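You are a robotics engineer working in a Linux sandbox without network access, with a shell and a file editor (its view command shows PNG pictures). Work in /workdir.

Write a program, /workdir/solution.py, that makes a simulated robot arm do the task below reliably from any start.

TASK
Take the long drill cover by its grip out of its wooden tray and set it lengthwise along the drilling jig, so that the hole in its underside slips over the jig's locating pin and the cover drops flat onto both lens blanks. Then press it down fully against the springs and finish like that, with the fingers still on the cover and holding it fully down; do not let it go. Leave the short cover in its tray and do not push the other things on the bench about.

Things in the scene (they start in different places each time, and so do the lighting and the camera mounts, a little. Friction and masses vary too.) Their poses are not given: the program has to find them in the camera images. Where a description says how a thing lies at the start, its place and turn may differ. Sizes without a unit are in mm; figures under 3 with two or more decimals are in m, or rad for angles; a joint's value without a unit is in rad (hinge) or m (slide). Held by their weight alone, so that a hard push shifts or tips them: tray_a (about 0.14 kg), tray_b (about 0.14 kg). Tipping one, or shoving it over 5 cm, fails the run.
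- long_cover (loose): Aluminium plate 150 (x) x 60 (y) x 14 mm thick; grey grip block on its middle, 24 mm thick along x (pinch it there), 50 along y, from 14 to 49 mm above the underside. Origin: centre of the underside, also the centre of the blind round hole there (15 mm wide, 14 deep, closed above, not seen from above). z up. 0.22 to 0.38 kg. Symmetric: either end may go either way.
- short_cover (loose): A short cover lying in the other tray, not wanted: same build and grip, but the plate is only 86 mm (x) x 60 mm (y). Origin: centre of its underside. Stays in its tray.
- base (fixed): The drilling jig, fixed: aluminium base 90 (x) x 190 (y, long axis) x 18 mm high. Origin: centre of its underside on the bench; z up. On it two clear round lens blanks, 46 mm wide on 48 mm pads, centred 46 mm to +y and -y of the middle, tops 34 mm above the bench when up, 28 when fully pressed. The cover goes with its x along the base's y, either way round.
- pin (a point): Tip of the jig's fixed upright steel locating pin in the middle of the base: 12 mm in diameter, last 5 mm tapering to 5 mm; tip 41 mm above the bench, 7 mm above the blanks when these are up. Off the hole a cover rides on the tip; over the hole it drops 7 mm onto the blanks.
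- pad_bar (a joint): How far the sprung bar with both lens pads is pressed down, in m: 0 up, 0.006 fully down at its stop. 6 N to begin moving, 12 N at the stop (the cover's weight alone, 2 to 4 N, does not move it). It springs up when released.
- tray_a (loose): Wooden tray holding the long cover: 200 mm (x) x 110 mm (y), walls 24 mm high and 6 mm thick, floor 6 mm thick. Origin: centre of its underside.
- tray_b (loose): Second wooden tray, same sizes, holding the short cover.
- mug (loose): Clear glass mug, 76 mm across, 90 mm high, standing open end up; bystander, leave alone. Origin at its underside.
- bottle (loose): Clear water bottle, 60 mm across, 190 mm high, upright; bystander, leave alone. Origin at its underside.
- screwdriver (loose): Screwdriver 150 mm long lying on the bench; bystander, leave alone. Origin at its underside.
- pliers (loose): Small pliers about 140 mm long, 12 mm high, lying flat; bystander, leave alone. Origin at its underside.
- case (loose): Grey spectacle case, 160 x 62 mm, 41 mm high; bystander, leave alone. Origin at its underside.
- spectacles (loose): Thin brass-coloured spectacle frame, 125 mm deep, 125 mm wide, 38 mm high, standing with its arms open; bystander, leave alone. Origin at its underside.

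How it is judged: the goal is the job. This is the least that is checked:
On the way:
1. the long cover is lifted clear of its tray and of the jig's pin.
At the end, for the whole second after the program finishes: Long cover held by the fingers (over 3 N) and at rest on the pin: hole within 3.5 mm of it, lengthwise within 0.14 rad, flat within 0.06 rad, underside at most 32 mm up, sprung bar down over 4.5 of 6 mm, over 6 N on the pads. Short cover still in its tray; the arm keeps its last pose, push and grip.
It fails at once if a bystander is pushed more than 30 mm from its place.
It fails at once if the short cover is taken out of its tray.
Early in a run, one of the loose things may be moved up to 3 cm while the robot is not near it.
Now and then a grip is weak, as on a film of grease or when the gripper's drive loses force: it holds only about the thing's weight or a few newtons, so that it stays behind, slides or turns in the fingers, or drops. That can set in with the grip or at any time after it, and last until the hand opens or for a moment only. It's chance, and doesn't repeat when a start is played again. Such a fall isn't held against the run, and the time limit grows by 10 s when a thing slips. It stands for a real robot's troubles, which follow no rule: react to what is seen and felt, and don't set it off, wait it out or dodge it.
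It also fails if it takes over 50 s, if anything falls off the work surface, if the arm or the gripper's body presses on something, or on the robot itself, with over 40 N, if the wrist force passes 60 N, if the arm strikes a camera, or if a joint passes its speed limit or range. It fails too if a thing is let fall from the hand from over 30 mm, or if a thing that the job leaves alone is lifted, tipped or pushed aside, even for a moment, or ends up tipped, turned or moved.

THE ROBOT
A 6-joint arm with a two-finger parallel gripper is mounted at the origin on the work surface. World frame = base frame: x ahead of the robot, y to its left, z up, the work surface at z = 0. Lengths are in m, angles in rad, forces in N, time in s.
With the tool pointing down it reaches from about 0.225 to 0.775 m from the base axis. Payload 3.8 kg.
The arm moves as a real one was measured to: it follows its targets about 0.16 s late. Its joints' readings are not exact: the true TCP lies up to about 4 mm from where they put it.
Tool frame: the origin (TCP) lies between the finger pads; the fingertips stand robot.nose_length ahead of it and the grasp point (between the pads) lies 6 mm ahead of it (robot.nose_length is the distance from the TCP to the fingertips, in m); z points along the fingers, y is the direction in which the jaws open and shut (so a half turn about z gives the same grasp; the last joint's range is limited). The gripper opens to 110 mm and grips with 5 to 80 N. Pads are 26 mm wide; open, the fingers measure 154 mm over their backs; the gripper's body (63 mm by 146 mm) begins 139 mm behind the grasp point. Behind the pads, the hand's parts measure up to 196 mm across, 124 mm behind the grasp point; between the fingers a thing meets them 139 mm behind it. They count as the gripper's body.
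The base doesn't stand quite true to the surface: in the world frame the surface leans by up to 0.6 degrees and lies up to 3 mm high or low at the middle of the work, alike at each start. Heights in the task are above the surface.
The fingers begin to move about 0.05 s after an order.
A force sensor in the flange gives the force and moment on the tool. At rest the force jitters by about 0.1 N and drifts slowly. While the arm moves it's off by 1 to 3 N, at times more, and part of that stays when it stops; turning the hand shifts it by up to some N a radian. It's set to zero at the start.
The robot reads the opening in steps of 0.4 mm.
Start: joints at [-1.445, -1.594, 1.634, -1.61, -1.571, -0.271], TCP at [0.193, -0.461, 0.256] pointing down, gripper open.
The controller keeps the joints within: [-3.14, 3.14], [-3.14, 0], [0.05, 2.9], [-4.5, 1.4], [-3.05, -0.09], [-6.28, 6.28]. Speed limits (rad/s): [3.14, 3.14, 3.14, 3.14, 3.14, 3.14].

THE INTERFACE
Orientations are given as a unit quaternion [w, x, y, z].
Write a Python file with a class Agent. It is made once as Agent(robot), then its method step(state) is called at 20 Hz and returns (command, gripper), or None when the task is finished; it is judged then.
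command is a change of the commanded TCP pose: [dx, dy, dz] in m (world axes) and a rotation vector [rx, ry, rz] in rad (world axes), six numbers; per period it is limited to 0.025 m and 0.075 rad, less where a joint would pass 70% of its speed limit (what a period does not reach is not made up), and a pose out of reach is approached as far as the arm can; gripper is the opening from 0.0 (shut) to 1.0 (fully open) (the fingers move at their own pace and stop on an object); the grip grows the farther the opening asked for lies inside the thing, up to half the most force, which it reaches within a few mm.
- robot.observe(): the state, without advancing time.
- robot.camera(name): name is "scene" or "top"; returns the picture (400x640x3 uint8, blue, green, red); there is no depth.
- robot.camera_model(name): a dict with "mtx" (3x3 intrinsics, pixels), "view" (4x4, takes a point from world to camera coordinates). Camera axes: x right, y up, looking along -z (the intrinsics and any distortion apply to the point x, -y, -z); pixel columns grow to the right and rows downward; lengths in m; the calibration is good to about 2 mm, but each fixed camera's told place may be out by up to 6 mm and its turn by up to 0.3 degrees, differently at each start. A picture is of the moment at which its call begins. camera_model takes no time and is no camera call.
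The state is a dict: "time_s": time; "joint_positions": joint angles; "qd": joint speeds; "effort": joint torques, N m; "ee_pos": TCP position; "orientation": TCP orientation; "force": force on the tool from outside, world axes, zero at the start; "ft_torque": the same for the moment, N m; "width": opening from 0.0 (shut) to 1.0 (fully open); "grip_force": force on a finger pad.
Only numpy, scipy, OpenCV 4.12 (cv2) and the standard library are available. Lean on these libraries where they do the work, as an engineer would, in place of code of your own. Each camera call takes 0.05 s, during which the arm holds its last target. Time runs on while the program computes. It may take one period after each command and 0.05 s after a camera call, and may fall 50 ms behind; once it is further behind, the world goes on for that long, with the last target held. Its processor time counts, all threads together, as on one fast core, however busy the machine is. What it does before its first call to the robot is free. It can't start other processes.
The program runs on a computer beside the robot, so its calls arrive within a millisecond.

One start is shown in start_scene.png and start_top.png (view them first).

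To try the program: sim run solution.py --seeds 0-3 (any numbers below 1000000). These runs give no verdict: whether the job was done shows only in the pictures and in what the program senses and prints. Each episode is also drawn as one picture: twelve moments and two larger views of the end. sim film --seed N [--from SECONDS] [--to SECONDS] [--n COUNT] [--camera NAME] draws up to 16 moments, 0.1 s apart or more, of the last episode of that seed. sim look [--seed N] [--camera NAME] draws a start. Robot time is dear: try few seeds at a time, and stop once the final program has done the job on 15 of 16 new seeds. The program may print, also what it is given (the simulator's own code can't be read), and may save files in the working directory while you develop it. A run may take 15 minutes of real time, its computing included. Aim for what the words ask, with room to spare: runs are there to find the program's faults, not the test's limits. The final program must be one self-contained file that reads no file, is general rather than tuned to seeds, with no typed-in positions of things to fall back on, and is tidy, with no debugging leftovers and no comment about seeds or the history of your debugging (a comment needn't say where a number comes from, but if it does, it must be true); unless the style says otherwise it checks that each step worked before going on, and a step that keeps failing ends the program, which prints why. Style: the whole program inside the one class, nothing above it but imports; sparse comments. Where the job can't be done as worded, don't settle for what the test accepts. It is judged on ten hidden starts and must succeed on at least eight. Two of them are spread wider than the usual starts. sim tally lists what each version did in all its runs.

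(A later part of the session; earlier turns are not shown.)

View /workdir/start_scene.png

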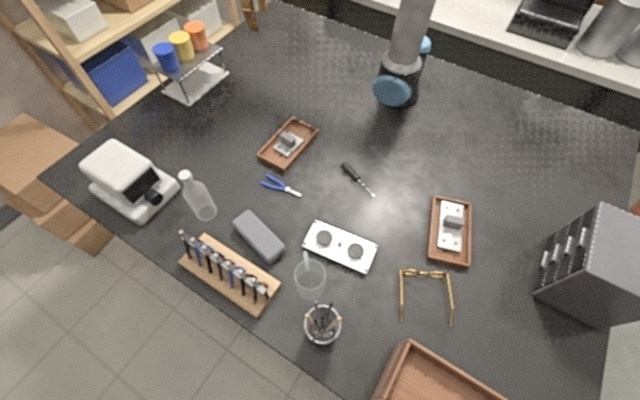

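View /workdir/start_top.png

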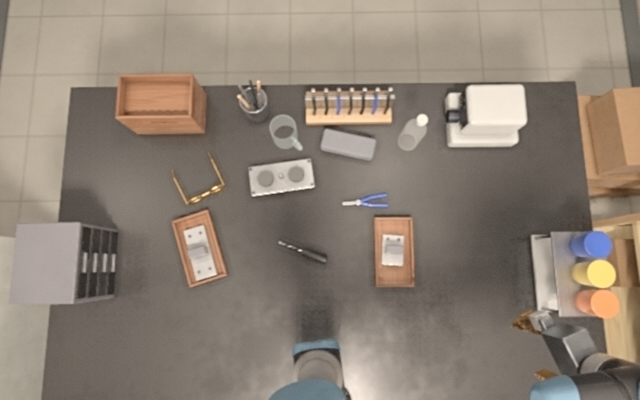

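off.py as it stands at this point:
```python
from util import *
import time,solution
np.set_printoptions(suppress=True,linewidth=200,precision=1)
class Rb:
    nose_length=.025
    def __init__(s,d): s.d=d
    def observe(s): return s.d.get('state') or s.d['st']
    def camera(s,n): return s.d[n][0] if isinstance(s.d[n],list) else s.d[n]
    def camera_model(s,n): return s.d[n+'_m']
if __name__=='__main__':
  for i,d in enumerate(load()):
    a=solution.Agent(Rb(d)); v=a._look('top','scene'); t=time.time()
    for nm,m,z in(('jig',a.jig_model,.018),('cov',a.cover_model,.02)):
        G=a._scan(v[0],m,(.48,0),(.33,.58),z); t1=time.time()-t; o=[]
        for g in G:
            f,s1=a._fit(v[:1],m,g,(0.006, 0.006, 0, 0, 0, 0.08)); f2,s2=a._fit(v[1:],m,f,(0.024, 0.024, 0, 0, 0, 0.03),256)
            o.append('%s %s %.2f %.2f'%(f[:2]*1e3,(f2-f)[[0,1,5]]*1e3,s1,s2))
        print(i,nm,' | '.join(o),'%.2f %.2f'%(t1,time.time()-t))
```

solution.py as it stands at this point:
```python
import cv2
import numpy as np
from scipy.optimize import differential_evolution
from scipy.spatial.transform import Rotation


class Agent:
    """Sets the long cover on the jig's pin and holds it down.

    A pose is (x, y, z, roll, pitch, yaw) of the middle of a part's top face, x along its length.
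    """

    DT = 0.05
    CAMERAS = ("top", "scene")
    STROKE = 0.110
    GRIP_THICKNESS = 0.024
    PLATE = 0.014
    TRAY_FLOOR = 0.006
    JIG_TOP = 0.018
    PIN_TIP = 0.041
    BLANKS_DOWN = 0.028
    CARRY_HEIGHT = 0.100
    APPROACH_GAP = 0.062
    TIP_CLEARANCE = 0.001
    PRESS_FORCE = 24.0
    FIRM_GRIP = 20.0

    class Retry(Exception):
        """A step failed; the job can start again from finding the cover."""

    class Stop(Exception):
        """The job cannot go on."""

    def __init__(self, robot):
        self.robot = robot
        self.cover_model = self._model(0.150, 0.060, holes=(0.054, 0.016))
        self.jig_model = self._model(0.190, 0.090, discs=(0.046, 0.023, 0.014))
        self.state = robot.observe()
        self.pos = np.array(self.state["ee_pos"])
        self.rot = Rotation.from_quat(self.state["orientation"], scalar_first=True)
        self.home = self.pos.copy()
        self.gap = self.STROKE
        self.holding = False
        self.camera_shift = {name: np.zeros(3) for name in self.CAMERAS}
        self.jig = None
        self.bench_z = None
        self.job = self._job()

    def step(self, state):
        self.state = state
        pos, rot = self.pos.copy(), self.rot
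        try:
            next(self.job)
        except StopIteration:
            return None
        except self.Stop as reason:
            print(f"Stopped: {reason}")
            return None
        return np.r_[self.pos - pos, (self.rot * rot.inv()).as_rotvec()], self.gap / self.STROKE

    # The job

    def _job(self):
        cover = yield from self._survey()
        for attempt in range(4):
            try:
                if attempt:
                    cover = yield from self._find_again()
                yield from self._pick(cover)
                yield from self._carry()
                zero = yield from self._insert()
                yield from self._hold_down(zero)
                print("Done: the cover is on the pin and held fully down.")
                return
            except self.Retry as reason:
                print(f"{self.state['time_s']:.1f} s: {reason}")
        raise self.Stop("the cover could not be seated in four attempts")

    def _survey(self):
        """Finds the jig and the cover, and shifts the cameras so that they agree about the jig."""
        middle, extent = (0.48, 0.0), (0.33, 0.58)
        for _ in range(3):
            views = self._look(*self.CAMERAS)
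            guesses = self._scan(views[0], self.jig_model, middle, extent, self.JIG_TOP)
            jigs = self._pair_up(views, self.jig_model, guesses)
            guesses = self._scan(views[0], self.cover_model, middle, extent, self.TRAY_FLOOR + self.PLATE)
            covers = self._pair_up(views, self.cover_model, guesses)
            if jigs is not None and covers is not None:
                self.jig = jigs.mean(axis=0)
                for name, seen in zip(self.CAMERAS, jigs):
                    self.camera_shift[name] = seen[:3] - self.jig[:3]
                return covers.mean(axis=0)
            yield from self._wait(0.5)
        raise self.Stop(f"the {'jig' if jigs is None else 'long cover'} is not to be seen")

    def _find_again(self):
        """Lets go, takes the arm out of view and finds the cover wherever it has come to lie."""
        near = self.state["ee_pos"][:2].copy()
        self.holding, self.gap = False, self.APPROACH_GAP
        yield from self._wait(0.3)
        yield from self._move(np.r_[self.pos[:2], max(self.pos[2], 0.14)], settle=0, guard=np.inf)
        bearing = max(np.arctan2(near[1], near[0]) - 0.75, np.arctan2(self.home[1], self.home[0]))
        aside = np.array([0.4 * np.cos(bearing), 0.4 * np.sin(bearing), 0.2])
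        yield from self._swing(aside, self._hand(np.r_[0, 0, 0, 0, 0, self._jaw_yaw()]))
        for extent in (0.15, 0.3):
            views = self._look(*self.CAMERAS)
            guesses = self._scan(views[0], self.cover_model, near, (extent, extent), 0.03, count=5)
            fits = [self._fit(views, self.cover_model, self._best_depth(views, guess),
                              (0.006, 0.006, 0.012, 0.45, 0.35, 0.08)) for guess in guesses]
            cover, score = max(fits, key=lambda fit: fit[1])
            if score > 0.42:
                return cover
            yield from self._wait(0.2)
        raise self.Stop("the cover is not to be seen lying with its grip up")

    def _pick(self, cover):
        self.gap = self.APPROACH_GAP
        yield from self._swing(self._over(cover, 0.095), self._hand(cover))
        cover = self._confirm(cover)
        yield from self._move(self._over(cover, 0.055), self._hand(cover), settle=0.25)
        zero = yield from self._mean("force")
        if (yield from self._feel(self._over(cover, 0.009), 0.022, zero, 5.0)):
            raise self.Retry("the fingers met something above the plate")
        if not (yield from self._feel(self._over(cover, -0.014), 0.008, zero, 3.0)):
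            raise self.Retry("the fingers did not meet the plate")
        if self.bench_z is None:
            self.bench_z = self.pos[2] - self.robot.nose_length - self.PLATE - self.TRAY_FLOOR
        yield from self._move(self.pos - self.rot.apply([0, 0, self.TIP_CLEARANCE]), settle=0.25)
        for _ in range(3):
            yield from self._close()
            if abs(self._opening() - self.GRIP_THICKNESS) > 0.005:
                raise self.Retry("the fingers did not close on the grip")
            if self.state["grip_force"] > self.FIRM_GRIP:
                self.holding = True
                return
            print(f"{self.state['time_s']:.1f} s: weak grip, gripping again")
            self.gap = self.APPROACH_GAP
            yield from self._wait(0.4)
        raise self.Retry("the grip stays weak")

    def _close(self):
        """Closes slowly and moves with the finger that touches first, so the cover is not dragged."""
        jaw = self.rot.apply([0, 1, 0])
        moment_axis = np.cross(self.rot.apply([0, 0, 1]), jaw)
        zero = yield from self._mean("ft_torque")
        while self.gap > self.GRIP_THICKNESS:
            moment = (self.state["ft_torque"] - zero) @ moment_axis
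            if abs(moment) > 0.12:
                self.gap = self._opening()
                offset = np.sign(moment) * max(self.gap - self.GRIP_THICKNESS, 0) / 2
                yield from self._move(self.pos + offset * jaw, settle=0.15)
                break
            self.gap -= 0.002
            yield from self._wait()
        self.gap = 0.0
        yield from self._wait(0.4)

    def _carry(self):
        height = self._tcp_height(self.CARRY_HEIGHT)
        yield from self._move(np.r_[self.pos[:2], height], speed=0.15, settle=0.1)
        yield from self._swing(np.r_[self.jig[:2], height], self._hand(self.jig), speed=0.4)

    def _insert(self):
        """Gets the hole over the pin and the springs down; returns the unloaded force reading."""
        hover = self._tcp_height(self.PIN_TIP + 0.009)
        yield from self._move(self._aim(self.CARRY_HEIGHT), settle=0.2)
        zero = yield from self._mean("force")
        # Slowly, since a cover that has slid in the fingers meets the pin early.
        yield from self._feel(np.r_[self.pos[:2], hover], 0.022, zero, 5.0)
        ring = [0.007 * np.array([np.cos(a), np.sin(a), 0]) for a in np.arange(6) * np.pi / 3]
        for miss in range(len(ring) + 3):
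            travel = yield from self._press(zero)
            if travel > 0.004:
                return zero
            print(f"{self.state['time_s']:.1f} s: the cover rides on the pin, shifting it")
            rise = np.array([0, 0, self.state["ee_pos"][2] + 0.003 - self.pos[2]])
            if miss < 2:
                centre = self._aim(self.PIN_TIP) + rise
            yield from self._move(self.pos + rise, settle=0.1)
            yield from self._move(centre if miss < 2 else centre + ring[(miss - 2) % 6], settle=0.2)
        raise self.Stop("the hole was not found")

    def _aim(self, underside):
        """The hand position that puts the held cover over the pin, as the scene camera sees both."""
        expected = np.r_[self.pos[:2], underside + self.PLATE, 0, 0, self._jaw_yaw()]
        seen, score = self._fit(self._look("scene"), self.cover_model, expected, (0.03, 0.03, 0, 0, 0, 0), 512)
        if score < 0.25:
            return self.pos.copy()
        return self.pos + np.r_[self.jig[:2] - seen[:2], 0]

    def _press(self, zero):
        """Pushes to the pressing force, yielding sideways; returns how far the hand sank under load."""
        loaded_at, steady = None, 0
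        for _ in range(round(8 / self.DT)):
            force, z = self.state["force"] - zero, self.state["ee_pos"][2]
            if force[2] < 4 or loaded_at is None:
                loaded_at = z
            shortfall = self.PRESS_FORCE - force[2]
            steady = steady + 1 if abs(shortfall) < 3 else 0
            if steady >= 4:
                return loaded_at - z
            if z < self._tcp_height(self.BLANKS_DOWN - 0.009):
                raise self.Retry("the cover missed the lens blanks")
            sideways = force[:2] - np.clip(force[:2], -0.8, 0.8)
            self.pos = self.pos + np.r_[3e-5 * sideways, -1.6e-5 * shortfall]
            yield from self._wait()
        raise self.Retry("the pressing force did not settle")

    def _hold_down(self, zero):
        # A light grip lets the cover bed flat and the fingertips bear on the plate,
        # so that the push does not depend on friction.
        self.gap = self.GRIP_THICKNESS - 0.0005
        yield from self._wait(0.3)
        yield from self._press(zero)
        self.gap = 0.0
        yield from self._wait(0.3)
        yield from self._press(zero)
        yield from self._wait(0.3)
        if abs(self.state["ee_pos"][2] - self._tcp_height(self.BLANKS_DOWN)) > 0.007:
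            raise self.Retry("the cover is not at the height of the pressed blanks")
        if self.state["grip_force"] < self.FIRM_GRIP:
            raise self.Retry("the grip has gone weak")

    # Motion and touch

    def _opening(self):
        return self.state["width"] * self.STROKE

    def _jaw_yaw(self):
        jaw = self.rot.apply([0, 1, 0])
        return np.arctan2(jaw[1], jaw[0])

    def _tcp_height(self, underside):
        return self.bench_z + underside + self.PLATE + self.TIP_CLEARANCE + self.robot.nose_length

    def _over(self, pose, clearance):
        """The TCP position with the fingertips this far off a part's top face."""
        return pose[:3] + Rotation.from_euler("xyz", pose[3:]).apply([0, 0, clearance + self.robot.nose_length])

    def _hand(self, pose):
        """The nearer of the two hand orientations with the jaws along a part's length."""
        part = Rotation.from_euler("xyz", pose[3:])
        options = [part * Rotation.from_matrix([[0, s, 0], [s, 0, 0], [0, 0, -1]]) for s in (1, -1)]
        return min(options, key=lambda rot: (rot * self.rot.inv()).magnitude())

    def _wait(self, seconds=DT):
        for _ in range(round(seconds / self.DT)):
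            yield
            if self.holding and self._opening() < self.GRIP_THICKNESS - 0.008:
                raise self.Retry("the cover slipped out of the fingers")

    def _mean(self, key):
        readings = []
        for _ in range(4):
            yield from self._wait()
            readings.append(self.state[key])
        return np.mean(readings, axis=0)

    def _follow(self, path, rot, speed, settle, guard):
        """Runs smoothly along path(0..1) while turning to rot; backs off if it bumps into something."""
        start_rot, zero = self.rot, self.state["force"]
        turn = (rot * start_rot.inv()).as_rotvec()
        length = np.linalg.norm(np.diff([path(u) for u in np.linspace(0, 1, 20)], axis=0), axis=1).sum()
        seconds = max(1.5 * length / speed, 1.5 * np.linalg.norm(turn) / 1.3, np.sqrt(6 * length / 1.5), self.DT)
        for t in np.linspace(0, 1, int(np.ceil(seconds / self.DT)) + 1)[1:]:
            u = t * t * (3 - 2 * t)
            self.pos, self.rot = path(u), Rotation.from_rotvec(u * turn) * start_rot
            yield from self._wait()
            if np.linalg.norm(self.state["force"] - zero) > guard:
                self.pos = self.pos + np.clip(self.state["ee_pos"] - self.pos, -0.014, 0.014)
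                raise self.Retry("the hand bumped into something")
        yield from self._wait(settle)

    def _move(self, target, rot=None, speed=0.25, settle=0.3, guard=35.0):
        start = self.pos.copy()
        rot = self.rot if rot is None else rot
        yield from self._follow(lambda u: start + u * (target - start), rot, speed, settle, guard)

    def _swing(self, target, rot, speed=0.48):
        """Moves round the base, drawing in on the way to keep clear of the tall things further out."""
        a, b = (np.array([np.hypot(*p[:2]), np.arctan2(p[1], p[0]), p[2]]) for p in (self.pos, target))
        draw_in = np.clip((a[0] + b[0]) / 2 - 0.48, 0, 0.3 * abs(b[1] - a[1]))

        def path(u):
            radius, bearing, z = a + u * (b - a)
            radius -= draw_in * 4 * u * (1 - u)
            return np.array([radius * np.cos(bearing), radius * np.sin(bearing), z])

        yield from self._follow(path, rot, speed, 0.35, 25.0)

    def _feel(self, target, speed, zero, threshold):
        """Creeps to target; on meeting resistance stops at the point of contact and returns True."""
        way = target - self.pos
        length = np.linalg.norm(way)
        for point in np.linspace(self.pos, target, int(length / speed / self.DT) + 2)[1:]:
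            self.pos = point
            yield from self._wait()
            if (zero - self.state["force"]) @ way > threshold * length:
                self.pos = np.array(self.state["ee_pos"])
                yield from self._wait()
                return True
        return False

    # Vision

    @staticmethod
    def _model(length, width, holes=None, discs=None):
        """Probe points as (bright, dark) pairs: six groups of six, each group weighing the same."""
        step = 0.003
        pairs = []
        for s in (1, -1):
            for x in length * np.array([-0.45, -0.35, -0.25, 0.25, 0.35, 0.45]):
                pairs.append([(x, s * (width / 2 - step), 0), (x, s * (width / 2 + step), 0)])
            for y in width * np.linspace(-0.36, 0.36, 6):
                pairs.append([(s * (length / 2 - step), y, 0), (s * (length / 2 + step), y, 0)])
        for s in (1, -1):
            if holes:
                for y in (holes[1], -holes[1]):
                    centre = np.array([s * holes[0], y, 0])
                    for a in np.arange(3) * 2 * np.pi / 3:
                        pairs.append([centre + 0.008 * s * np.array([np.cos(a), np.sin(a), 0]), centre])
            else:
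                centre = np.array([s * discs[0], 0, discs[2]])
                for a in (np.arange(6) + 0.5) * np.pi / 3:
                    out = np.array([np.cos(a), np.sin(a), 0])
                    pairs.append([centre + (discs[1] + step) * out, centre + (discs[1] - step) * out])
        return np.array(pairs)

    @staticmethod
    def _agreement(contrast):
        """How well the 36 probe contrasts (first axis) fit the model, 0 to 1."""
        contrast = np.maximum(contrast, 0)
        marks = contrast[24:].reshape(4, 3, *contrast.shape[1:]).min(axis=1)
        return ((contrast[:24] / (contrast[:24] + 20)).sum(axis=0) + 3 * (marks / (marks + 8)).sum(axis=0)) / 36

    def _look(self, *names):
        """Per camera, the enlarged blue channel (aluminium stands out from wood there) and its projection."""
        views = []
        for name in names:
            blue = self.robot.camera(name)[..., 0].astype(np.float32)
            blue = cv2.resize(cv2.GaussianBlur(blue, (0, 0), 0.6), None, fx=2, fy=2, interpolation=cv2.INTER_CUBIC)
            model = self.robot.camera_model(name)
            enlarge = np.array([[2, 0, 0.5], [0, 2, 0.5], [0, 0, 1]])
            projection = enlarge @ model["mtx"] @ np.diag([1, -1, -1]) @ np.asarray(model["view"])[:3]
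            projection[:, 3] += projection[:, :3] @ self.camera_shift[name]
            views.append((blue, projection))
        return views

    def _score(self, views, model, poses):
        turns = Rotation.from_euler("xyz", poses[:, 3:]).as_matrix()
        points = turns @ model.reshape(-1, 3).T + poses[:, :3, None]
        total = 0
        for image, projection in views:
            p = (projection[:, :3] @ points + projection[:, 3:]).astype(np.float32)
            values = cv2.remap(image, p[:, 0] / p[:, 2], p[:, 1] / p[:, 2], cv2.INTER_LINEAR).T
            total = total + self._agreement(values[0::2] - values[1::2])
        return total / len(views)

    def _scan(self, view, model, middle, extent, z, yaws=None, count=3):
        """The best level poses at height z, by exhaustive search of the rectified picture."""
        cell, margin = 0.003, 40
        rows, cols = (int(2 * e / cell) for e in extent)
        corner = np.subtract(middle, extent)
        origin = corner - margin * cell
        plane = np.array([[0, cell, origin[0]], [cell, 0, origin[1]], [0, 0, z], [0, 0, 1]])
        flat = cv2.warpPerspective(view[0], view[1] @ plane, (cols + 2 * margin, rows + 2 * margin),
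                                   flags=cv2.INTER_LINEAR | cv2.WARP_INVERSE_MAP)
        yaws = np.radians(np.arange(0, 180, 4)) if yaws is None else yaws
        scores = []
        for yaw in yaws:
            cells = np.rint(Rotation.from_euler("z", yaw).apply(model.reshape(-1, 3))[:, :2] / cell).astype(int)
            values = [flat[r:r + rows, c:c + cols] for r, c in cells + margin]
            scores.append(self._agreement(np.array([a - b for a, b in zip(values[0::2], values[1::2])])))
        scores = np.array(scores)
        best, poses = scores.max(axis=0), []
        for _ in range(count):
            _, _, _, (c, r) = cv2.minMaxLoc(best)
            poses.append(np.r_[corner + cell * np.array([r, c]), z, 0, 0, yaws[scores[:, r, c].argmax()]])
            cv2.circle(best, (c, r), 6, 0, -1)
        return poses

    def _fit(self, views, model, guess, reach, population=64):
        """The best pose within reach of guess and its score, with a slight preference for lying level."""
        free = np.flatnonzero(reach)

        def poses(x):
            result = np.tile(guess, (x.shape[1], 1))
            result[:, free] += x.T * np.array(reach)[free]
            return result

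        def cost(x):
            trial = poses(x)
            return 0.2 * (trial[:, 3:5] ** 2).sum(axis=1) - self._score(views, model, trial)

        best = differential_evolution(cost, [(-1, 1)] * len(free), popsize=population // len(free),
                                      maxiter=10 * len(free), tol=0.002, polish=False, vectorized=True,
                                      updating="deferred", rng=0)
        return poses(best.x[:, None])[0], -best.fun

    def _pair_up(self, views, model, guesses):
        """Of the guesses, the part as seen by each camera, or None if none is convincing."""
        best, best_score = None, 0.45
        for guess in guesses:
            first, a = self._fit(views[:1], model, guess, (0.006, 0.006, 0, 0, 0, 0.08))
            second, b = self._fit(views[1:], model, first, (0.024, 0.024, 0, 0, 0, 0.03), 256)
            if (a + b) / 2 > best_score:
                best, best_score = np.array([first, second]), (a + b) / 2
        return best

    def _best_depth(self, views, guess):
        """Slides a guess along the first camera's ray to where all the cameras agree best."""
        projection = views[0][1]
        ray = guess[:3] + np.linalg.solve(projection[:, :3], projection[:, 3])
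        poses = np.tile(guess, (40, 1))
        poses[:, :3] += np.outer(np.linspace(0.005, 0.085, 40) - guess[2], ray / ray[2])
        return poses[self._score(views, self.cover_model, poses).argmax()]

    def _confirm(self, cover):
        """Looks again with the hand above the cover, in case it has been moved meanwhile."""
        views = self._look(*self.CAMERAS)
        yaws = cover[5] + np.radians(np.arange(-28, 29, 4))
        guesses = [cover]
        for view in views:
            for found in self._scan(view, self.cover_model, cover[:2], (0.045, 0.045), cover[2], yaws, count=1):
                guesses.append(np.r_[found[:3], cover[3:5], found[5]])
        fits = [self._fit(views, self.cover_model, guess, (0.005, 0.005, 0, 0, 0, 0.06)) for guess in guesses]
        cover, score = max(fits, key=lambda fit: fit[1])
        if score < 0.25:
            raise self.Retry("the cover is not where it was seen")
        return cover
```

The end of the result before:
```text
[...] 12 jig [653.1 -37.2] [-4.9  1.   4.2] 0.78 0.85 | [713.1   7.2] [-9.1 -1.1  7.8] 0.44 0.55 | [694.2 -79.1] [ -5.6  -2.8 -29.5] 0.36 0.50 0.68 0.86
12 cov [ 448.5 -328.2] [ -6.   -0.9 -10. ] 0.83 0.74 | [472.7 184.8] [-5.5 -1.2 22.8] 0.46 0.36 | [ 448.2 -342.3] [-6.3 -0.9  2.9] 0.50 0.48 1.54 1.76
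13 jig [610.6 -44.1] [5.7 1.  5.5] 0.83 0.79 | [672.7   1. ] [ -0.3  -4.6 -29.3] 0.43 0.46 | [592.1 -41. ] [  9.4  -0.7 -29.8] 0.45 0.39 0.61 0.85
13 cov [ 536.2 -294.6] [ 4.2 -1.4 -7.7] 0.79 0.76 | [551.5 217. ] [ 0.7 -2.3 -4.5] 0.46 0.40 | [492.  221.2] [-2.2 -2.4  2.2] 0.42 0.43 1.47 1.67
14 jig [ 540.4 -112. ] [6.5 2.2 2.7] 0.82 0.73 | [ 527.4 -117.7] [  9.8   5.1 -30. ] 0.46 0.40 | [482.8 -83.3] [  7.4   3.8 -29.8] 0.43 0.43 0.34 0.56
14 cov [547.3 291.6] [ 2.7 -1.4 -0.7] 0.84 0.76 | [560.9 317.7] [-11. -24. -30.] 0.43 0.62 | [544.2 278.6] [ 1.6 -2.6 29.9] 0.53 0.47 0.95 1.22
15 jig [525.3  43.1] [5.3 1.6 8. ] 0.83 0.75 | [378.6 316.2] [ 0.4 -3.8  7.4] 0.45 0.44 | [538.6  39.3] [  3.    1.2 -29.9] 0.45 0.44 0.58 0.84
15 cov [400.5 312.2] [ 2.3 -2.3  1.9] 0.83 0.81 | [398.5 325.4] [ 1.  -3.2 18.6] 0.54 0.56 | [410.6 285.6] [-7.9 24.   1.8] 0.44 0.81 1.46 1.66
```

```bash
cd /workdir; sed -i 's/best, best_score = None, 0.45/best, best_score = None, 0.6/' solution.py
cat > off2.py <<'E'
from off import *
from scipy.spatial.transform import Rotation as R
np.set_printoptions(precision=2)
log,pics=pickle.load(open(sorted(glob.glob('data/e_*'))[0],'rb'))
rb=Rb(pics[0]); a=solution.Agent(rb)
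try: next(a._survey())
except StopIteration as e: c=e.value
print(c*1e3,a.jig*1e3)
for d in pics[1:3]:
    rb.d=d; print('confirm',a._confirm(c)*1e3,[a._score([v],a.cover_model,c[None]) for v in a._look('top','scene')])
for d in pics[6:]:
    rb.d=d; a.pos=d['st']['ee_pos']; a.rot=R.from_quat(d['st']['orientation'],scalar_first=True); u=a.pos[2]-.0434+.006
    e=np.r_[a.pos[:2],u+.014,0,0,a._jaw_yaw()]
    print(a.pos*1e3,a._aim(u)*1e3,a._fit(a._look('scene'),a.cover_model,e,(.03,.03,0,0,0,0),512)[1])
E
OMP_NUM_THREADS=1 python3 off2.py
cat > mkdev.py <<'E'
import sys
src=open('solution.py').read().replace('class Agent:','class Base:')
src+='''
import pickle,time
class Agent(Base):
    def __init__(s,r):
        super().__init__(r); s.log=[]; s.pics=[]; s.tag=''; s.t0=0
        cam=r.camera
        class W:
            nose_length=r.nose_length
            camera_model=staticmethod(r.camera_model)
            def camera(_,n):
                im=cam(n); s.pics.append((n,im,r.camera_model(n),s.state,s.tag)); return im
        s.robot=W()
    def say(s,*a): print('%.1f'%s.state['time_s'],*[np.round(x*1e3,1).tolist() if isinstance(x,np.ndarray) else round(x,4) if isinstance(x,float) else x for x in a])
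    def _fit(s,v,m,g,reach,*a):
        o=super()._fit(v,m,g,reach,*a); s.last=o
        if s.tag=='_find_again': s.say('fit',*o)
        return o
    def _confirm(s,c):
        o=super()._confirm(c); s.say('confirm',c,(o-c)[[0,1,5]],float(s._score(s._look('scene'),s.cover_model,o[None])[0])) if 0 else s.say('confirm',c,(o-c)[[0,1,5]]); return o
    def _aim(s,u):
        o=super()._aim(u); s.say('aim',o[:2],'d',(o-s.pos)[:2],float(s.last[1])); return o
    def _press(s,z):
        o=yield from super()._press(z); s.say('press travel',float(o),s.state['ee_pos'][:2],'dz',float(s.state['ee_pos'][2]-s._tcp_height(.028)),np.round(s.state['force']-z,1).tolist(),'grip',round(s.state['grip_force'],1),'w',round(s._opening()*1e3,1)); return o
    def _close(s):
        p=s.pos.copy(); yield from super()._close(); s.say('closed shift',s.pos-p,'bench',float(s.bench_z),round(s.state['grip_force'],1))
    def step(s,st):
        o=super().step(st); s.log.append(dict(st,cmd=s.pos.copy(),tag=s.tag,gap=s.gap))
        if o is None:
            f='/workdir/data/r_%d.pkl'%time.time_ns(); pickle.dump((s.log,s.pics),open(f,'wb')); print(f); return o
        return s.fault(o)
    def fault(s,o): return o
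def tagged(n):
    def f(s,*a):
        s.tag=n; s.t0=s.state['time_s']; return (yield from getattr(Base,n)(s,*a))
    setattr(Agent,n,f)
for n in('_survey','_find_again','_pick','_carry','_insert','_hold_down'): tagged(n)
'''
if len(sys.argv)>1: src+=open(sys.argv[1]).read()
open('dev.py','w').write(src)
E
cat > show.py <<'E'
import sys,pickle,numpy as np
np.set_printoptions(suppress=True,linewidth=200,precision=3)
log,pics=pickle.load(open(sys.argv[1],'rb')); a,b,k=float(sys.argv[2]),float(sys.argv[3]),int(sys.argv[4])
for l in [l for l in log if a<=l['time_s']<=b][::k]: print('%.2f'%l['time_s'],l['tag'],(l['ee_pos']*1e3).round(1),((l['cmd']-l['ee_pos'])*1e3).round(1),l['force'].round(1),l['ft_torque'].round(2),round(l['gap']*1e3,1),round(l['width']*110,1),round(l['grip_force'],1))
E
python3 mkdev.py; sim run dev.py --seeds 0-2
```

```text
[ 534.05 -395.92   20.      0.      0.   3037.25] [ 526.14 -134.13   18.      0.      0.   1233.63]
confirm [ 533.91 -395.78   20.      0.      0.   3028.44] [array([0.83], dtype=float32), array([0.71], dtype=float32)]
confirm [ 533.75 -396.13   20.      0.      0.   3034.75] [array([0.6], dtype=float32), array([0.71], dtype=float32)]
[ 524.85 -132.42  149.75] [ 525.61 -135.41  149.75] 0.5849577784538269
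[ 524.83 -132.41   88.18] [ 526.25 -135.58   88.18] 0.5521912574768066
[ 537.4 -132.6   77.6] [ 526.41 -135.55   77.6 ] 0.5040977001190186
[ 525.43 -120.67   77.66] [ 525.66 -134.66   77.66] 0.4926927387714386
[ 524.53 -134.77   64.76] [ 527.01 -135.87   64.76] 0.501041054725647
seed 0: ran (22.61 s, 1.41 s of it while the program computed)
  peaks (forces smoothed over 0.04 s; joint_speed as a share of its limit): {'wrist_N': 20.41, 'joint_speed': 0.41}
  printed:
    3.1 confirm [534.1, -395.9, 20.0, 0.0, 0.0, 3037.3] [0.0, 0.0, -4.8]
    9.7 closed shift [0.0, 0.0, 0.0] bench -0.0023 40.0
    12.7 aim [525.7, -135.4] d [-0.5, -1.3] 0.577
    19.7 press travel 0.0069 [524.1, -135.8] dz -0.0006 [-3.5, 2.4, 23.1] grip 40.0 w 21.9
    20.6 press travel 0.0005 [524.0, -135.8] dz -0.0014 [-1.5, 1.2, 22.3] grip 8.9 w 23.7
    21.0 press travel -0.0 [524.1, -135.7] dz -0.0014 [-1.7, 1.5, 23.2] grip 41.3 w 21.9
    Done: the cover is on the pin and held fully down.
    /workdir/data/r_1799214461084890892.pkl
seed 1: ran (22.4 s, 1.35 s of it while the program computed)
  peaks (forces smoothed over 0.04 s; joint_speed as a share of its limit): {'wrist_N': 19.74, 'joint_speed': 0.57}
  printed:
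    3.0 confirm [509.7, -256.6, 20.0, 0.0, 0.0, 2937.6] [-0.3, 1.2, -16.8]
    9.6 closed shift [0.0, 0.0, 0.0] bench -0.0024 40.0
    12.2 aim [539.3, -11.7] d [10.9, -4.0] 0.6771
    19.4 press travel 0.007 [536.9, -12.4] dz -0.0002 [-3.7, -0.2, 23.1] grip 40.0 w 21.9
    20.4 press travel 0.0006 [536.8, -12.4] dz -0.0011 [-2.0, 0.4, 22.4] grip 9.2 w 23.7
    20.8 press travel -0.0 [536.8, -12.4] dz -0.0011 [-1.7, 0.4, 23.0] grip 41.6 w 21.9
    Done: the cover is on the pin and held fully down.
    /workdir/data/r_1799214462945198784.pkl
seed 2: ran (22.52 s, 1.48 s of it while the program computed)
  peaks (forces smoothed over 0.04 s; joint_speed as a share of its limit): {'wrist_N': 20.48, 'joint_speed': 0.57}
  printed:
    2.9 confirm [372.9, -329.0, 20.0, 0.0, 0.0, 2621.2] [-0.3, 0.4, -5.7]
    9.7 closed shift [0.0, 0.0, 0.0] bench -0.0031 40.0
    12.6 aim [480.8, -135.9] d [4.8, -8.0] 0.5441
    19.6 press travel 0.0068 [480.1, -136.8] dz 0.0 [-3.8, 2.8, 23.3] grip 40.0 w 21.9
    20.5 press travel 0.0006 [480.1, -136.7] dz -0.0008 [-1.8, 1.5, 23.1] grip 9.8 w 23.7
    20.9 press travel 0.0 [480.1, -136.7] dz -0.0008 [-1.4, 1.5, 23.3] grip 42.0 w 21.9
    Done: the cover is on the pin and held fully down.
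    /workdir/data/r_1799214461551762268.pkl
seed 0 drawn, picture: /workdir/pics/film_20_0.png
seed 1 drawn, picture: /workdir/pics/film_20_1.png
seed 2 drawn, picture: /workdir/pics/film_20_2.png
3 run
```

```bash
cd /workdir; python3 show.py data/r_1799214462945198784.pkl 5.5 10.4 2;python3 show.py data/r_1799214462945198784.pkl 14.5 22 3; sim tally
```

View /workdir/pics/film_20_1.png

```text
5.54 _pick [ 509.4 -255.4   69.3] [ 0.   0.  -4.4] [-1.4 -0.4  0.9] [-0.    0.    0.02] 62.0 62.0 0.0
5.64 _pick [ 509.4 -255.4   67.2] [ 0.   0.  -4.4] [-2.1 -0.5  0.2] [0.   0.01 0.04] 62.0 62.0 0.0
5.74 _pick [ 509.4 -255.4   65. ] [ 0.  -0.  -4.4] [-2.5 -0.3  0.7] [0.   0.01 0.02] 62.0 62.0 0.0
5.84 _pick [ 509.4 -255.5   62.8] [-0.   0.  -4.4] [-1.9 -0.8  0.6] [ 0.01 -0.    0.03] 62.0 62.0 0.0
5.94 _pick [ 509.4 -255.4   60.6] [-0.   0.  -4.4] [-2.7 -0.3  0.5] [0.   0.01 0.03] 62.0 62.0 0.0
6.04 _pick [ 509.4 -255.4   58.4] [ 0.  -0.  -4.4] [-2.1 -0.9  0.8] [0.   0.   0.03] 62.0 62.0 0.0
6.14 _pick [ 509.4 -255.4   56.2] [ 0.  0. -3.] [-2.4 -0.2  0.3] [-0.01  0.01  0.04] 62.0 62.0 0.0
6.24 _pick [ 509.4 -255.4   54.5] [ 0.  -0.  -2.1] [-2.6 -0.3  0.6] [0.01 0.01 0.04] 62.0 62.0 0.0
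6.34 _pick [ 509.4 -255.4   53.3] [ 0.  -0.  -1.7] [-3.1 -0.2  0.1] [0.01 0.01 0.03] 62.0 62.0 0.0
6.44 _pick [ 509.4 -255.4   52.5] [ 0.   0.  -1.6] [-2.4 -0.2  0.3] [-0.    0.01  0.03] 62.0 62.0 0.0
6.54 _pick [ 509.4 -255.4   51.6] [ 0.   0.  -1.6] [-2.3 -0.3  0.4] [-0.01 -0.    0.02] 62.0 62.0 0.0
6.64 _pick [ 509.4 -255.4   50.8] [ 0.  -0.  -1.6] [-2.1 -0.4  0.6] [-0.    0.    0.03] 62.0 62.0 0.0
6.74 _pick [ 509.4 -255.4   50. ] [ 0.   0.  -1.6] [-2.1 -0.6  0.8] [0.   0.   0.03] 62.0 62.0 0.0
6.84 _pick [ 509.4 -255.4   49.3] [ 0.  -0.  -1.6] [-2.3 -0.1  0.1] [0.   0.01 0.02] 62.0 62.0 0.0
6.94 _pick [ 509.4 -255.4   48.5] [ 0.  -0.  -1.6] [-1.7  0.   0.5] [-0.    0.    0.02] 62.0 62.0 0.0
7.04 _pick [ 509.4 -255.4   47.7] [ 0.   0.  -1.6] [-1.6 -0.3  0.4] [0.   0.   0.02] 62.0 62.0 0.0
7.14 _pick [ 509.4 -255.4   46.9] [ 0.  -0.  -1.6] [-2.  -0.6  0.7] [0.   0.01 0.03] 62.0 62.0 0.0
7.24 _pick [ 509.4 -255.4   46.1] [ 0.   0.  -1.6] [-2.1 -0.8  0.1] [0.   0.01 0.03] 62.0 62.0 0.0
7.34 _pick [ 509.4 -255.4   45.3] [-0.   0.  -1.6] [-2.5 -0.4  0.6] [0.   0.   0.03] 62.0 62.0 0.0
7.44 _pick [ 509.4 -255.4   44.5] [-0.  -0.  -1.6] [-2.7 -0.7  0.9] [-0.01  0.01  0.04] 62.0 62.0 0.0
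7.54 _pick [ 509.4 -255.4   43.7] [ 0.  -0.  -1.6] [-2.8 -0.7  0.6] [0.   0.01 0.03] 62.0 62.0 0.0
7.64 _pick [ 509.4 -255.4   42.9] [ 0.   0.  -1.6] [-2.5 -0.7  1.8] [0.03 0.03 0.03] 62.0 62.0 0.7
7.74 _pick [ 509.5 -255.5   42.4] [-0.1  0.1  0.7] [-4.   0.8  8.9] [0.52 0.67 0.03] 62.0 62.0 4.0
7.84 _pick [ 509.5 -255.5   42.7] [-0.  0.  1.] [-3.7  0.8  5. ] [0.35 0.5  0.02] 62.0 62.0 2.1
7.94 _pick [ 509.5 -255.5   43.2] [0.  0.  0.5] [-1.8 -0.9  0.7] [ 0.   -0.    0.03] 62.0 62.0 0.0
8.04 _pick [ 509.5 -255.5   43.5] [-0.   0.   0.1] [-2.  -1.1  0.6] [-0.   -0.    0.02] 62.0 62.0 0.0
8.14 _pick [ 509.5 -255.5   43.6] [-0.  0.  0.] [-1.8 -0.7  0.7] [-0.    0.    0.01] 62.0 62.0 0.0
8.24 _pick [ 509.5 -255.4   43.6] [ 0. -0.  0.] [-2.  -0.8  0.7] [0.   0.01 0.02] 62.0 62.0 0.0
8.34 _pick [ 509.5 -255.4   43.6] [ 0. -0.  0.] [-1.5 -0.9  0.6] [-0.    0.01  0.02] 58.0 62.0 0.0
8.44 _pick [ 509.5 -255.4   43.6] [ 0. -0.  0.] [-2.  -0.6  0.6] [ 0.   -0.    0.02] 54.0 58.8 0.0
8.54 _pick [ 509.5 -255.4   43.6] [ 0. -0.  0.] [-1.9 -0.7  0.5] [-0.    0.01  0.02] 50.0 55.2 0.0
8.64 _pick [ 509.5 -255.4   43.6] [ 0. -0.  0.] [-1.9 -0.8  0.7] [0.   0.01 0.03] 46.0 51.2 0.0
8.74 _pick [ 509.5 -255.4   43.6] [ 0. -0.  0.] [-1.8 -0.8  0.7] [0.01 0.   0.02] 42.0 46.9 0.0
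8.84 _pick [ 509.4 -255.4   43.6] [0. 0. 0.] [-1.8 -0.7  0.7] [0.01 0.01 0.02] 38.0 43.0 0.0
8.94 _pick [ 509.5 -255.4   43.6] [ 0. -0.  0.] [-2.  -1.   0.8] [0.01 0.01 0.02] 34.0 39.1 0.0
9.04 _pick [ 509.5 -255.5   43.6] [-0.  0. -0.] [-2.  -0.8  0.6] [0.01 0.01 0.03] 30.0 35.1 0.0
9.14 _pick [ 509.5 -255.5   43.6] [ 0.  0. -0.] [-1.7 -0.6  0.7] [-0.01 -0.    0.01] 26.0 31.2 0.0
9.24 _pick [ 509.5 -255.4   43.6] [ 0. -0.  0.] [-2.1 -0.6  0.5] [-0.01  0.01  0.02] 0.0 27.2 0.0
9.34 _pick [ 509.5 -255.4   43.6] [ 0. -0. -0.] [-2.1 -0.9  0.6] [-0.01 -0.04  0.04] 0.0 21.9 40.0
9.44 _pick [ 509.5 -255.4   43.6] [ 0. -0.  0.] [-2.2 -0.7  0.6] [ 0.   -0.02  0.04] 0.0 21.9 40.0
9.54 _pick [ 509.5 -255.4   43.6] [-0. -0.  0.] [-1.8 -0.6  0.5] [-0.   -0.01  0.04] 0.0 21.9 40.0
9.64 _carry [ 509.5 -255.4   43.6] [-0.  -0.   0.8] [-1.8 -0.8  0.6] [-0.01 -0.02  0.05] 0.0 21.9 40.0
9.74 _carry [ 509.4 -255.4   43.7] [ 0.1 -0.1  6.2] [-1.6 -1.  -1.6] [-0.05 -0.12  0.02] 0.0 21.9 40.0
9.84 _carry [ 509.1 -255.2   45.4] [ 0.3 -0.3 14.3] [-2.2 -0.9 -3.7] [0.03 0.01 0.02] 0.0 21.9 40.0
9.94 _carry [ 509.1 -255.2   51.1] [ 0.3 -0.3 21.4] [-2.3 -0.7 -5.2] [0.02 0.01 0.02] 0.0 21.9 40.0
10.04 _carry [ 509.2 -255.2   60.5] [ 0.3 -0.2 26.4] [-1.  -1.  -3.9] [ 0.02 -0.01  0.03] 0.0 21.9 40.0
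10.14 _carry [ 509.3 -255.3   72.9] [ 0.2 -0.1 28.8] [-1.  -1.4 -3.5] [ 0.02 -0.    0.01] 0.0 21.9 40.0
10.24 _carry [ 509.4 -255.4   86.8] [ 0.1 -0.1 28.6] [-2.  -0.6 -2.9] [0.02 0.01 0.03] 0.0 21.9 40.0
10.34 _carry [ 509.5 -255.4  101.1] [ 0.  -0.1 25.8] [-1.1 -1.5 -3.5] [0.03 0.01 0.03] 0.0 21.9 40.0
14.50 _insert [539.1 -11.7 109.1] [ 0.2 -0.1 -4.1] [-6.2  2.  -3.9] [ 0.02 -0.01  0.03] 0.0 21.9 40.0
14.65 _insert [539.  -11.6 105.8] [ 0.2 -0.1 -4. ] [-5.6  1.2 -2.8] [ 0.02 -0.03  0.03] 0.0 21.9 40.0
14.80 _insert [539.1 -11.6 102.6] [ 0.2 -0.1 -4.1] [-5.5  1.3 -3.1] [ 0.01 -0.02  0.03] 0.0 21.9 40.0
14.95 _insert [539.1 -11.6  99.3] [ 0.2 -0.1 -4.1] [-6.1  1.2 -3.1] [ 0.01 -0.02  0.03] 0.0 21.9 40.0
15.10 _insert [539.1 -11.6  96.1] [ 0.2 -0.1 -4.1] [-5.9  0.2 -2.6] [ 0.01 -0.03  0.02] 0.0 21.9 40.0
15.25 _insert [539.1 -11.6  92.8] [ 0.2 -0.1 -4.1] [-5.6  1.5 -3.7] [ 0.   -0.02  0.01] 0.0 21.9 40.0
15.40 _insert [539.1 -11.6  89.5] [ 0.2 -0.1 -2.7] [-5.2  1.3 -3. ] [ 0.01 -0.03  0.03] 0.0 21.9 40.0
15.55 _insert [539.  -11.6  87.2] [ 0.3 -0.1 -1.5] [-5.7  1.2 -3.3] [ 0.01 -0.01  0.03] 0.0 21.9 40.0
15.70 _insert [539.  -11.6  85.9] [ 0.2 -0.1 -1.3] [-5.9  0.7 -3.5] [ 0.01 -0.02  0.02] 0.0 21.9 40.0
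15.85 _insert [539.1 -11.6  84.7] [ 0.2 -0.1 -1.3] [-6.   1.5 -3. ] [ 0.02 -0.01  0.03] 0.0 21.9 40.0
16.00 _insert [539.  -11.6  83.5] [ 0.2 -0.1 -1.3] [-6.1  0.9 -3.2] [ 0.01 -0.02  0.03] 0.0 21.9 40.0
16.15 _insert [539.1 -11.7  82.4] [ 0.2 -0.1 -1.2] [-5.8  1.1 -3. ] [ 0.02 -0.02  0.02] 0.0 21.9 40.0
16.30 _insert [539.1 -11.6  81.2] [ 0.2 -0.1 -1.2] [-6.   1.6 -3. ] [ 0.01 -0.03  0.02] 0.0 21.9 40.0
16.45 _insert [539.1 -11.6  80.1] [ 0.2 -0.1 -1.2] [-5.7  1.2 -2.9] [ 0.01 -0.03  0.02] 0.0 21.9 40.0
16.60 _insert [539.1 -11.6  79. ] [ 0.2 -0.1 -1.2] [-5.9  1.4 -3. ] [ 0.01 -0.02  0.02] 0.0 21.9 40.0
16.75 _insert [539.1 -11.6  77.8] [ 0.2 -0.1 -1.2] [-6.3  1.5 -2.3] [ 0.02 -0.02  0.02] 0.0 21.9 40.0
16.90 _insert [539.  -11.7  76.7] [ 0.3 -0.1 -1.2] [-6.6  1.  -1.9] [-0.11  0.35  0.02] 0.0 21.9 40.0
17.05 _insert [538.9 -11.8  75.6] [ 0.3  0.1 -1.1] [-8.3  0.2  0.2] [-0.36  0.92  0.02] 0.0 21.9 40.0
17.20 _insert [538.7 -11.9  74.6] [ 0.2  0.1 -1.1] [-9.6  0.1  1.4] [-0.54  1.43  0.03] 0.0 21.9 40.0
17.35 _insert [538.5 -12.   73.7] [ 0.1  0.2 -1. ] [-10.6  -0.5   2.2] [-0.69  1.85  0.04] 0.0 21.9 40.0
17.50 _insert [537.9 -12.1  72.5] [ 0.3  0.1 -0.9] [-10.1  -1.1  -2.2] [-0.92  1.69  0.05] 0.0 21.9 40.0
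17.65 _insert [537.8 -12.2  71.8] [ 0.1  0.1 -1. ] [-11.8  -0.3   3.7] [-0.51  2.1   0.05] 0.0 21.9 40.0
17.80 _insert [537.6 -12.2  71. ] [-0.1  0.1 -1. ] [-10.8   0.8   4.6] [-0.33  1.72  0.04] 0.0 21.9 40.0
17.95 _insert [537.4 -12.3  70.4] [-0.2  0.2 -1.1] [-9.6  0.8  5.3] [-0.33  1.37  0.06] 0.0 21.9 40.0
18.10 _insert [537.2 -12.3  69.7] [-0.2  0.2 -1.2] [-8.5  0.5  5.9] [-0.32  1.1   0.05] 0.0 21.9 40.0
18.25 _insert [537.1 -12.3  69.1] [-0.2  0.2 -1.2] [-8.  -0.1  6.8] [-0.32  0.93  0.04] 0.0 21.9 40.0
18.40 _insert [537.  -12.3  68.5] [-0.3  0.1 -1.3] [-7.7  0.2  7.1] [-0.23  0.83  0.04] 0.0 21.9 40.0
18.55 _insert [537.  -12.4  67.9] [-0.4  0.2 -1.3] [-8.2  0.6  7.8] [-0.17  0.78  0.03] 0.0 21.9 40.0
18.70 _insert [536.9 -12.4  67.3] [-0.4  0.2 -1.3] [-7.3  0.7  8.3] [-0.1   0.63  0.03] 0.0 21.9 40.0
18.85 _insert [536.9 -12.4  66.7] [-0.4  0.2 -1.3] [-6.9  0.9  8.9] [-0.07  0.59  0.03] 0.0 21.9 40.0
19.00 _insert [536.9 -12.4  66.2] [-0.4  0.1 -1.4] [-7.3  0.6  9.2] [-0.02  0.6   0.03] 0.0 21.9 40.0
19.15 _insert [536.9 -12.4  65.7] [-0.5  0.2 -1.4] [-8.4  0.5 12.2] [0.07 0.95 0.02] 0.0 21.9 40.0
19.30 _insert [536.9 -12.4  65.5] [-0.8  0.2 -1.4] [-10.5   1.4  18. ] [0.3  1.62 0.03] 0.0 21.9 40.0
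19.45 _hold_down [536.9 -12.4  65.5] [-1.   0.2 -1.4] [-9.7  1.3 19.8] [0.39 1.46 0.03] 23.5 21.9 40.0
19.60 _hold_down [536.8 -12.4  65.4] [-0.9  0.2 -1.3] [-6.8  1.3 14.4] [0.23 0.44 0.02] 23.5 23.7 7.1
19.75 _hold_down [536.7 -12.4  65.1] [-0.8  0.1 -1.2] [-5.6  1.3 12.5] [ 0.18 -0.03  0.05] 23.5 23.7 5.8
19.90 _hold_down [536.7 -12.4  65. ] [-0.8  0.2 -1.4] [-5.8  1.5 13.1] [0.21 0.03 0.05] 23.5 23.7 6.2
20.05 _hold_down [536.8 -12.4  64.9] [-0.9  0.2 -1.6] [-7.   1.7 15.5] [0.29 0.37 0.06] 23.5 23.7 7.3
20.20 _hold_down [536.8 -12.4  64.6] [-1.   0.1 -1.5] [-7.8  2.1 18.3] [0.37 0.68 0.05] 23.5 23.7 8.5
20.35 _hold_down [536.8 -12.4  64.6] [-1.1  0.2 -1.5] [-7.9  1.9 19.1] [0.42 0.79 0.06] 0.0 23.7 9.2
20.50 _hold_down [536.8 -12.4  64.5] [-1.1  0.2 -1.5] [-7.8  2.1 19.5] [0.43 0.71 0.05] 0.0 21.9 41.6
20.65 _hold_down [536.8 -12.4  64.5] [-1.1  0.2 -1.5] [-7.8  2.  19.4] [0.44 0.7  0.05] 0.0 21.9 41.6
20.80 _hold_down [536.8 -12.4  64.5] [-1.2  0.2 -1.5] [-7.6  1.9 19.7] [0.46 0.67 0.05] 0.0 21.9 41.6
20.95 _hold_down [536.8 -12.4  64.5] [-1.1  0.2 -1.5] [-7.5  1.7 19.7] [0.47 0.6  0.06] 0.0 21.9 41.6
21.10 _hold_down [536.8 -12.4  64.5] [-1.1  0.2 -1.5] [-7.4  1.9 19.9] [0.47 0.58 0.06] 0.0 21.9 41.6
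version 1, grab.py: 2 runs, on seeds 0-1; peak wrist force 0 N, highest fall 0 mm, largest shift of a thing to be left alone 0 mm
version 2, grab.py: 14 runs, on seeds 2-15; peak wrist force 0 N, highest fall 0 mm, largest shift of a thing to be left alone 0 mm
version 3, exp.py: 1 runs, on seeds 0; peak wrist force 34 N, highest fall 0 mm, largest shift of a thing to be left alone 0 mm
version 4, dev.py: 3 runs, on seeds 0-2; peak wrist force 20 N, highest fall 0 mm, largest shift of a thing to be left alone 0 mm
The program as it stands hasn't run.
```

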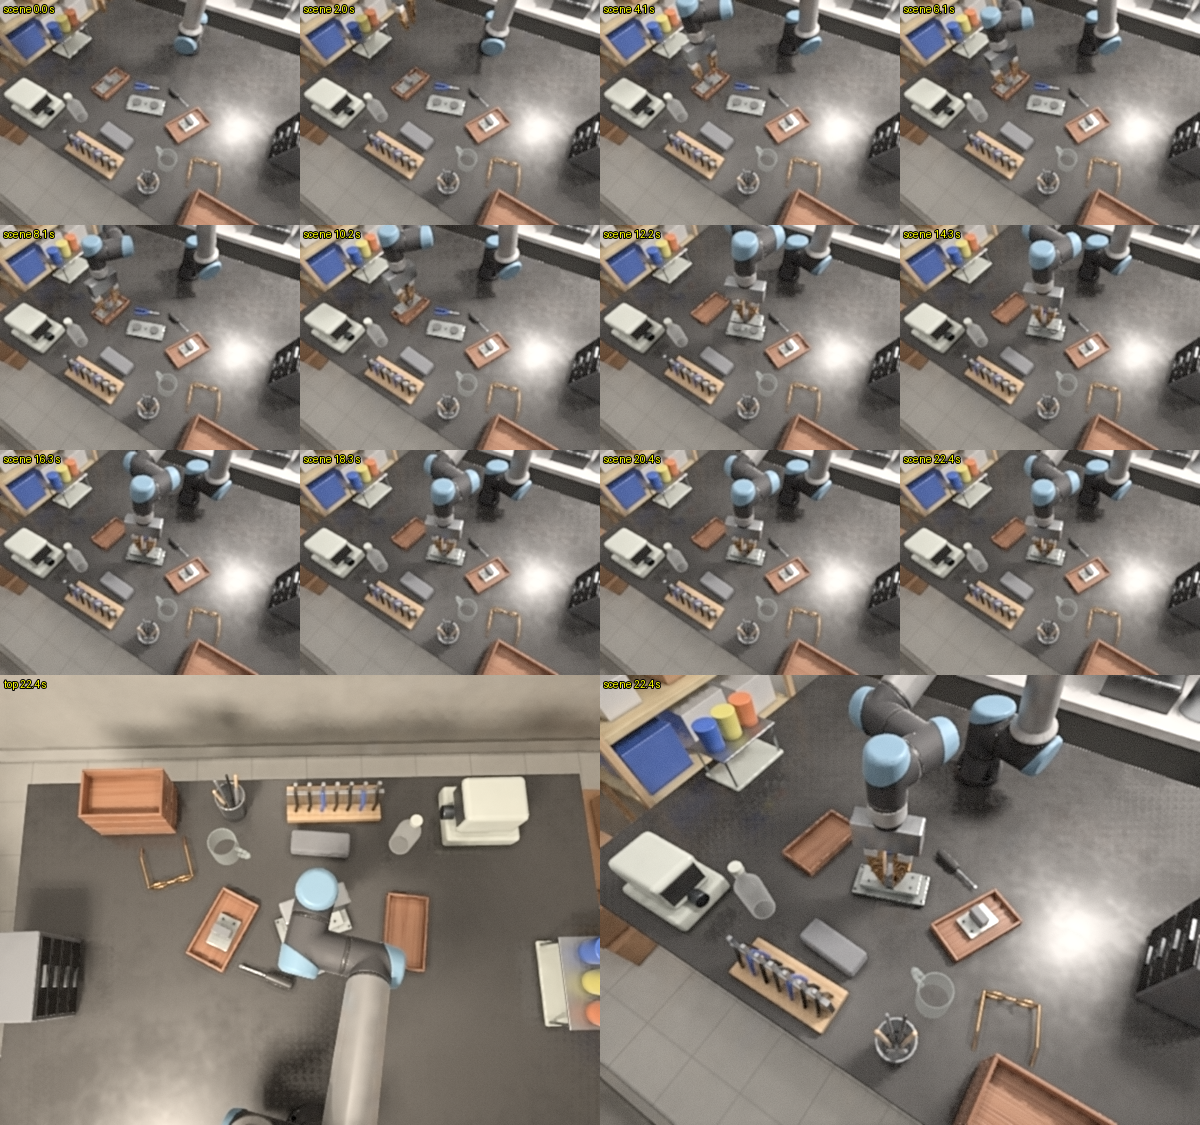

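```bash
cd /workdir; cat > off3.py <<'E'
from off import *
from scipy.spatial.transform import Rotation as R
from scipy.optimize import minimize
np.set_printoptions(precision=2)
acc={}; res={}
for i,d in enumerate(load()):
    a=solution.Agent(Rb(d)); v=a._look('top','scene')
    for nm,m,z in(('jig',a.jig_model,.018),('cov',a.cover_model,.02)):
        pp=a._pair_up(v,m,a._scan(v[0],m,(.48,0),(.33,.58),z))
        for k,n in enumerate(('top','scene')):
            p=pp[k]; im,Pm=v[k]; o=[]
            for sl in(slice(0,24),slice(24,36)):
                def ag(c,sl=sl):
                    c2=np.zeros_like(c); c2[sl]=c[sl]; return solution.Agent._agreement(c2)
                a._agreement=ag; f,_=a._fit([v[k]],m,p,(.006,.006,0,0,0,0)); del a._agreement; o+=list((f-p)[:2]*1e3)
            res.setdefault((nm,n),[]).append(o)
            r=.00025;x,y,an=p[0],p[1],p[5]
            if nm=='cov' and np.cos(an)<0: an+=np.pi
            A=np.array([[np.cos(an)*r,np.sin(an)*r,0],[np.sin(an)*r,-np.cos(an)*r,0],[0,0,z],[0,0,1.]]); A[:2,2]=np.array([x,y])-A[:2,:2]@[440,240]
            acc.setdefault((nm,n),[]).append(cv2.warpPerspective(im,Pm@A,(880,480),flags=cv2.INTER_CUBIC|cv2.WARP_INVERSE_MAP))
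for k,v in res.items(): print(k,np.mean(v,0),np.std(v,0))
o=[]
for (nm,n),v in acc.items():
    im=cv2.cvtColor(np.mean(v,0).clip(0,255).astype('u1'),cv2.COLOR_GRAY2BGR); L,W=(380,180) if nm=='jig' else (300,120)
    cv2.rectangle(im,(440-L,240-W),(440+L,240+W),(0,0,255)); 
    for s in(1,-1):
        for t in(1,-1): cv2.drawMarker(im,(440+s*352,240+t*152) if nm=='jig' else (440+s*216,240+t*64),(0,255,0))
    o.append(im)
cv2.imwrite('pics/avg.png',np.vstack([np.hstack(o[:2]),np.hstack(o[2:])]))
E
OMP_NUM_THREADS=1 python3 off3.py
```

View /workdir/pics/avg.png

```text
('jig', 'top') [ 0.49  0.52 -0.27 -0.33] [0.68 0.92 0.67 0.64]
('jig', 'scene') [-1.25 -0.66  1.01  0.22] [0.85 0.87 0.85 0.53]
('cov', 'top') [-0.01  0.1   0.17 -0.03] [0.34 0.36 0.39 0.27]
('cov', 'scene') [ 0.71  0.27 -0.36 -0.06] [0.61 0.56 0.35 0.35]
```

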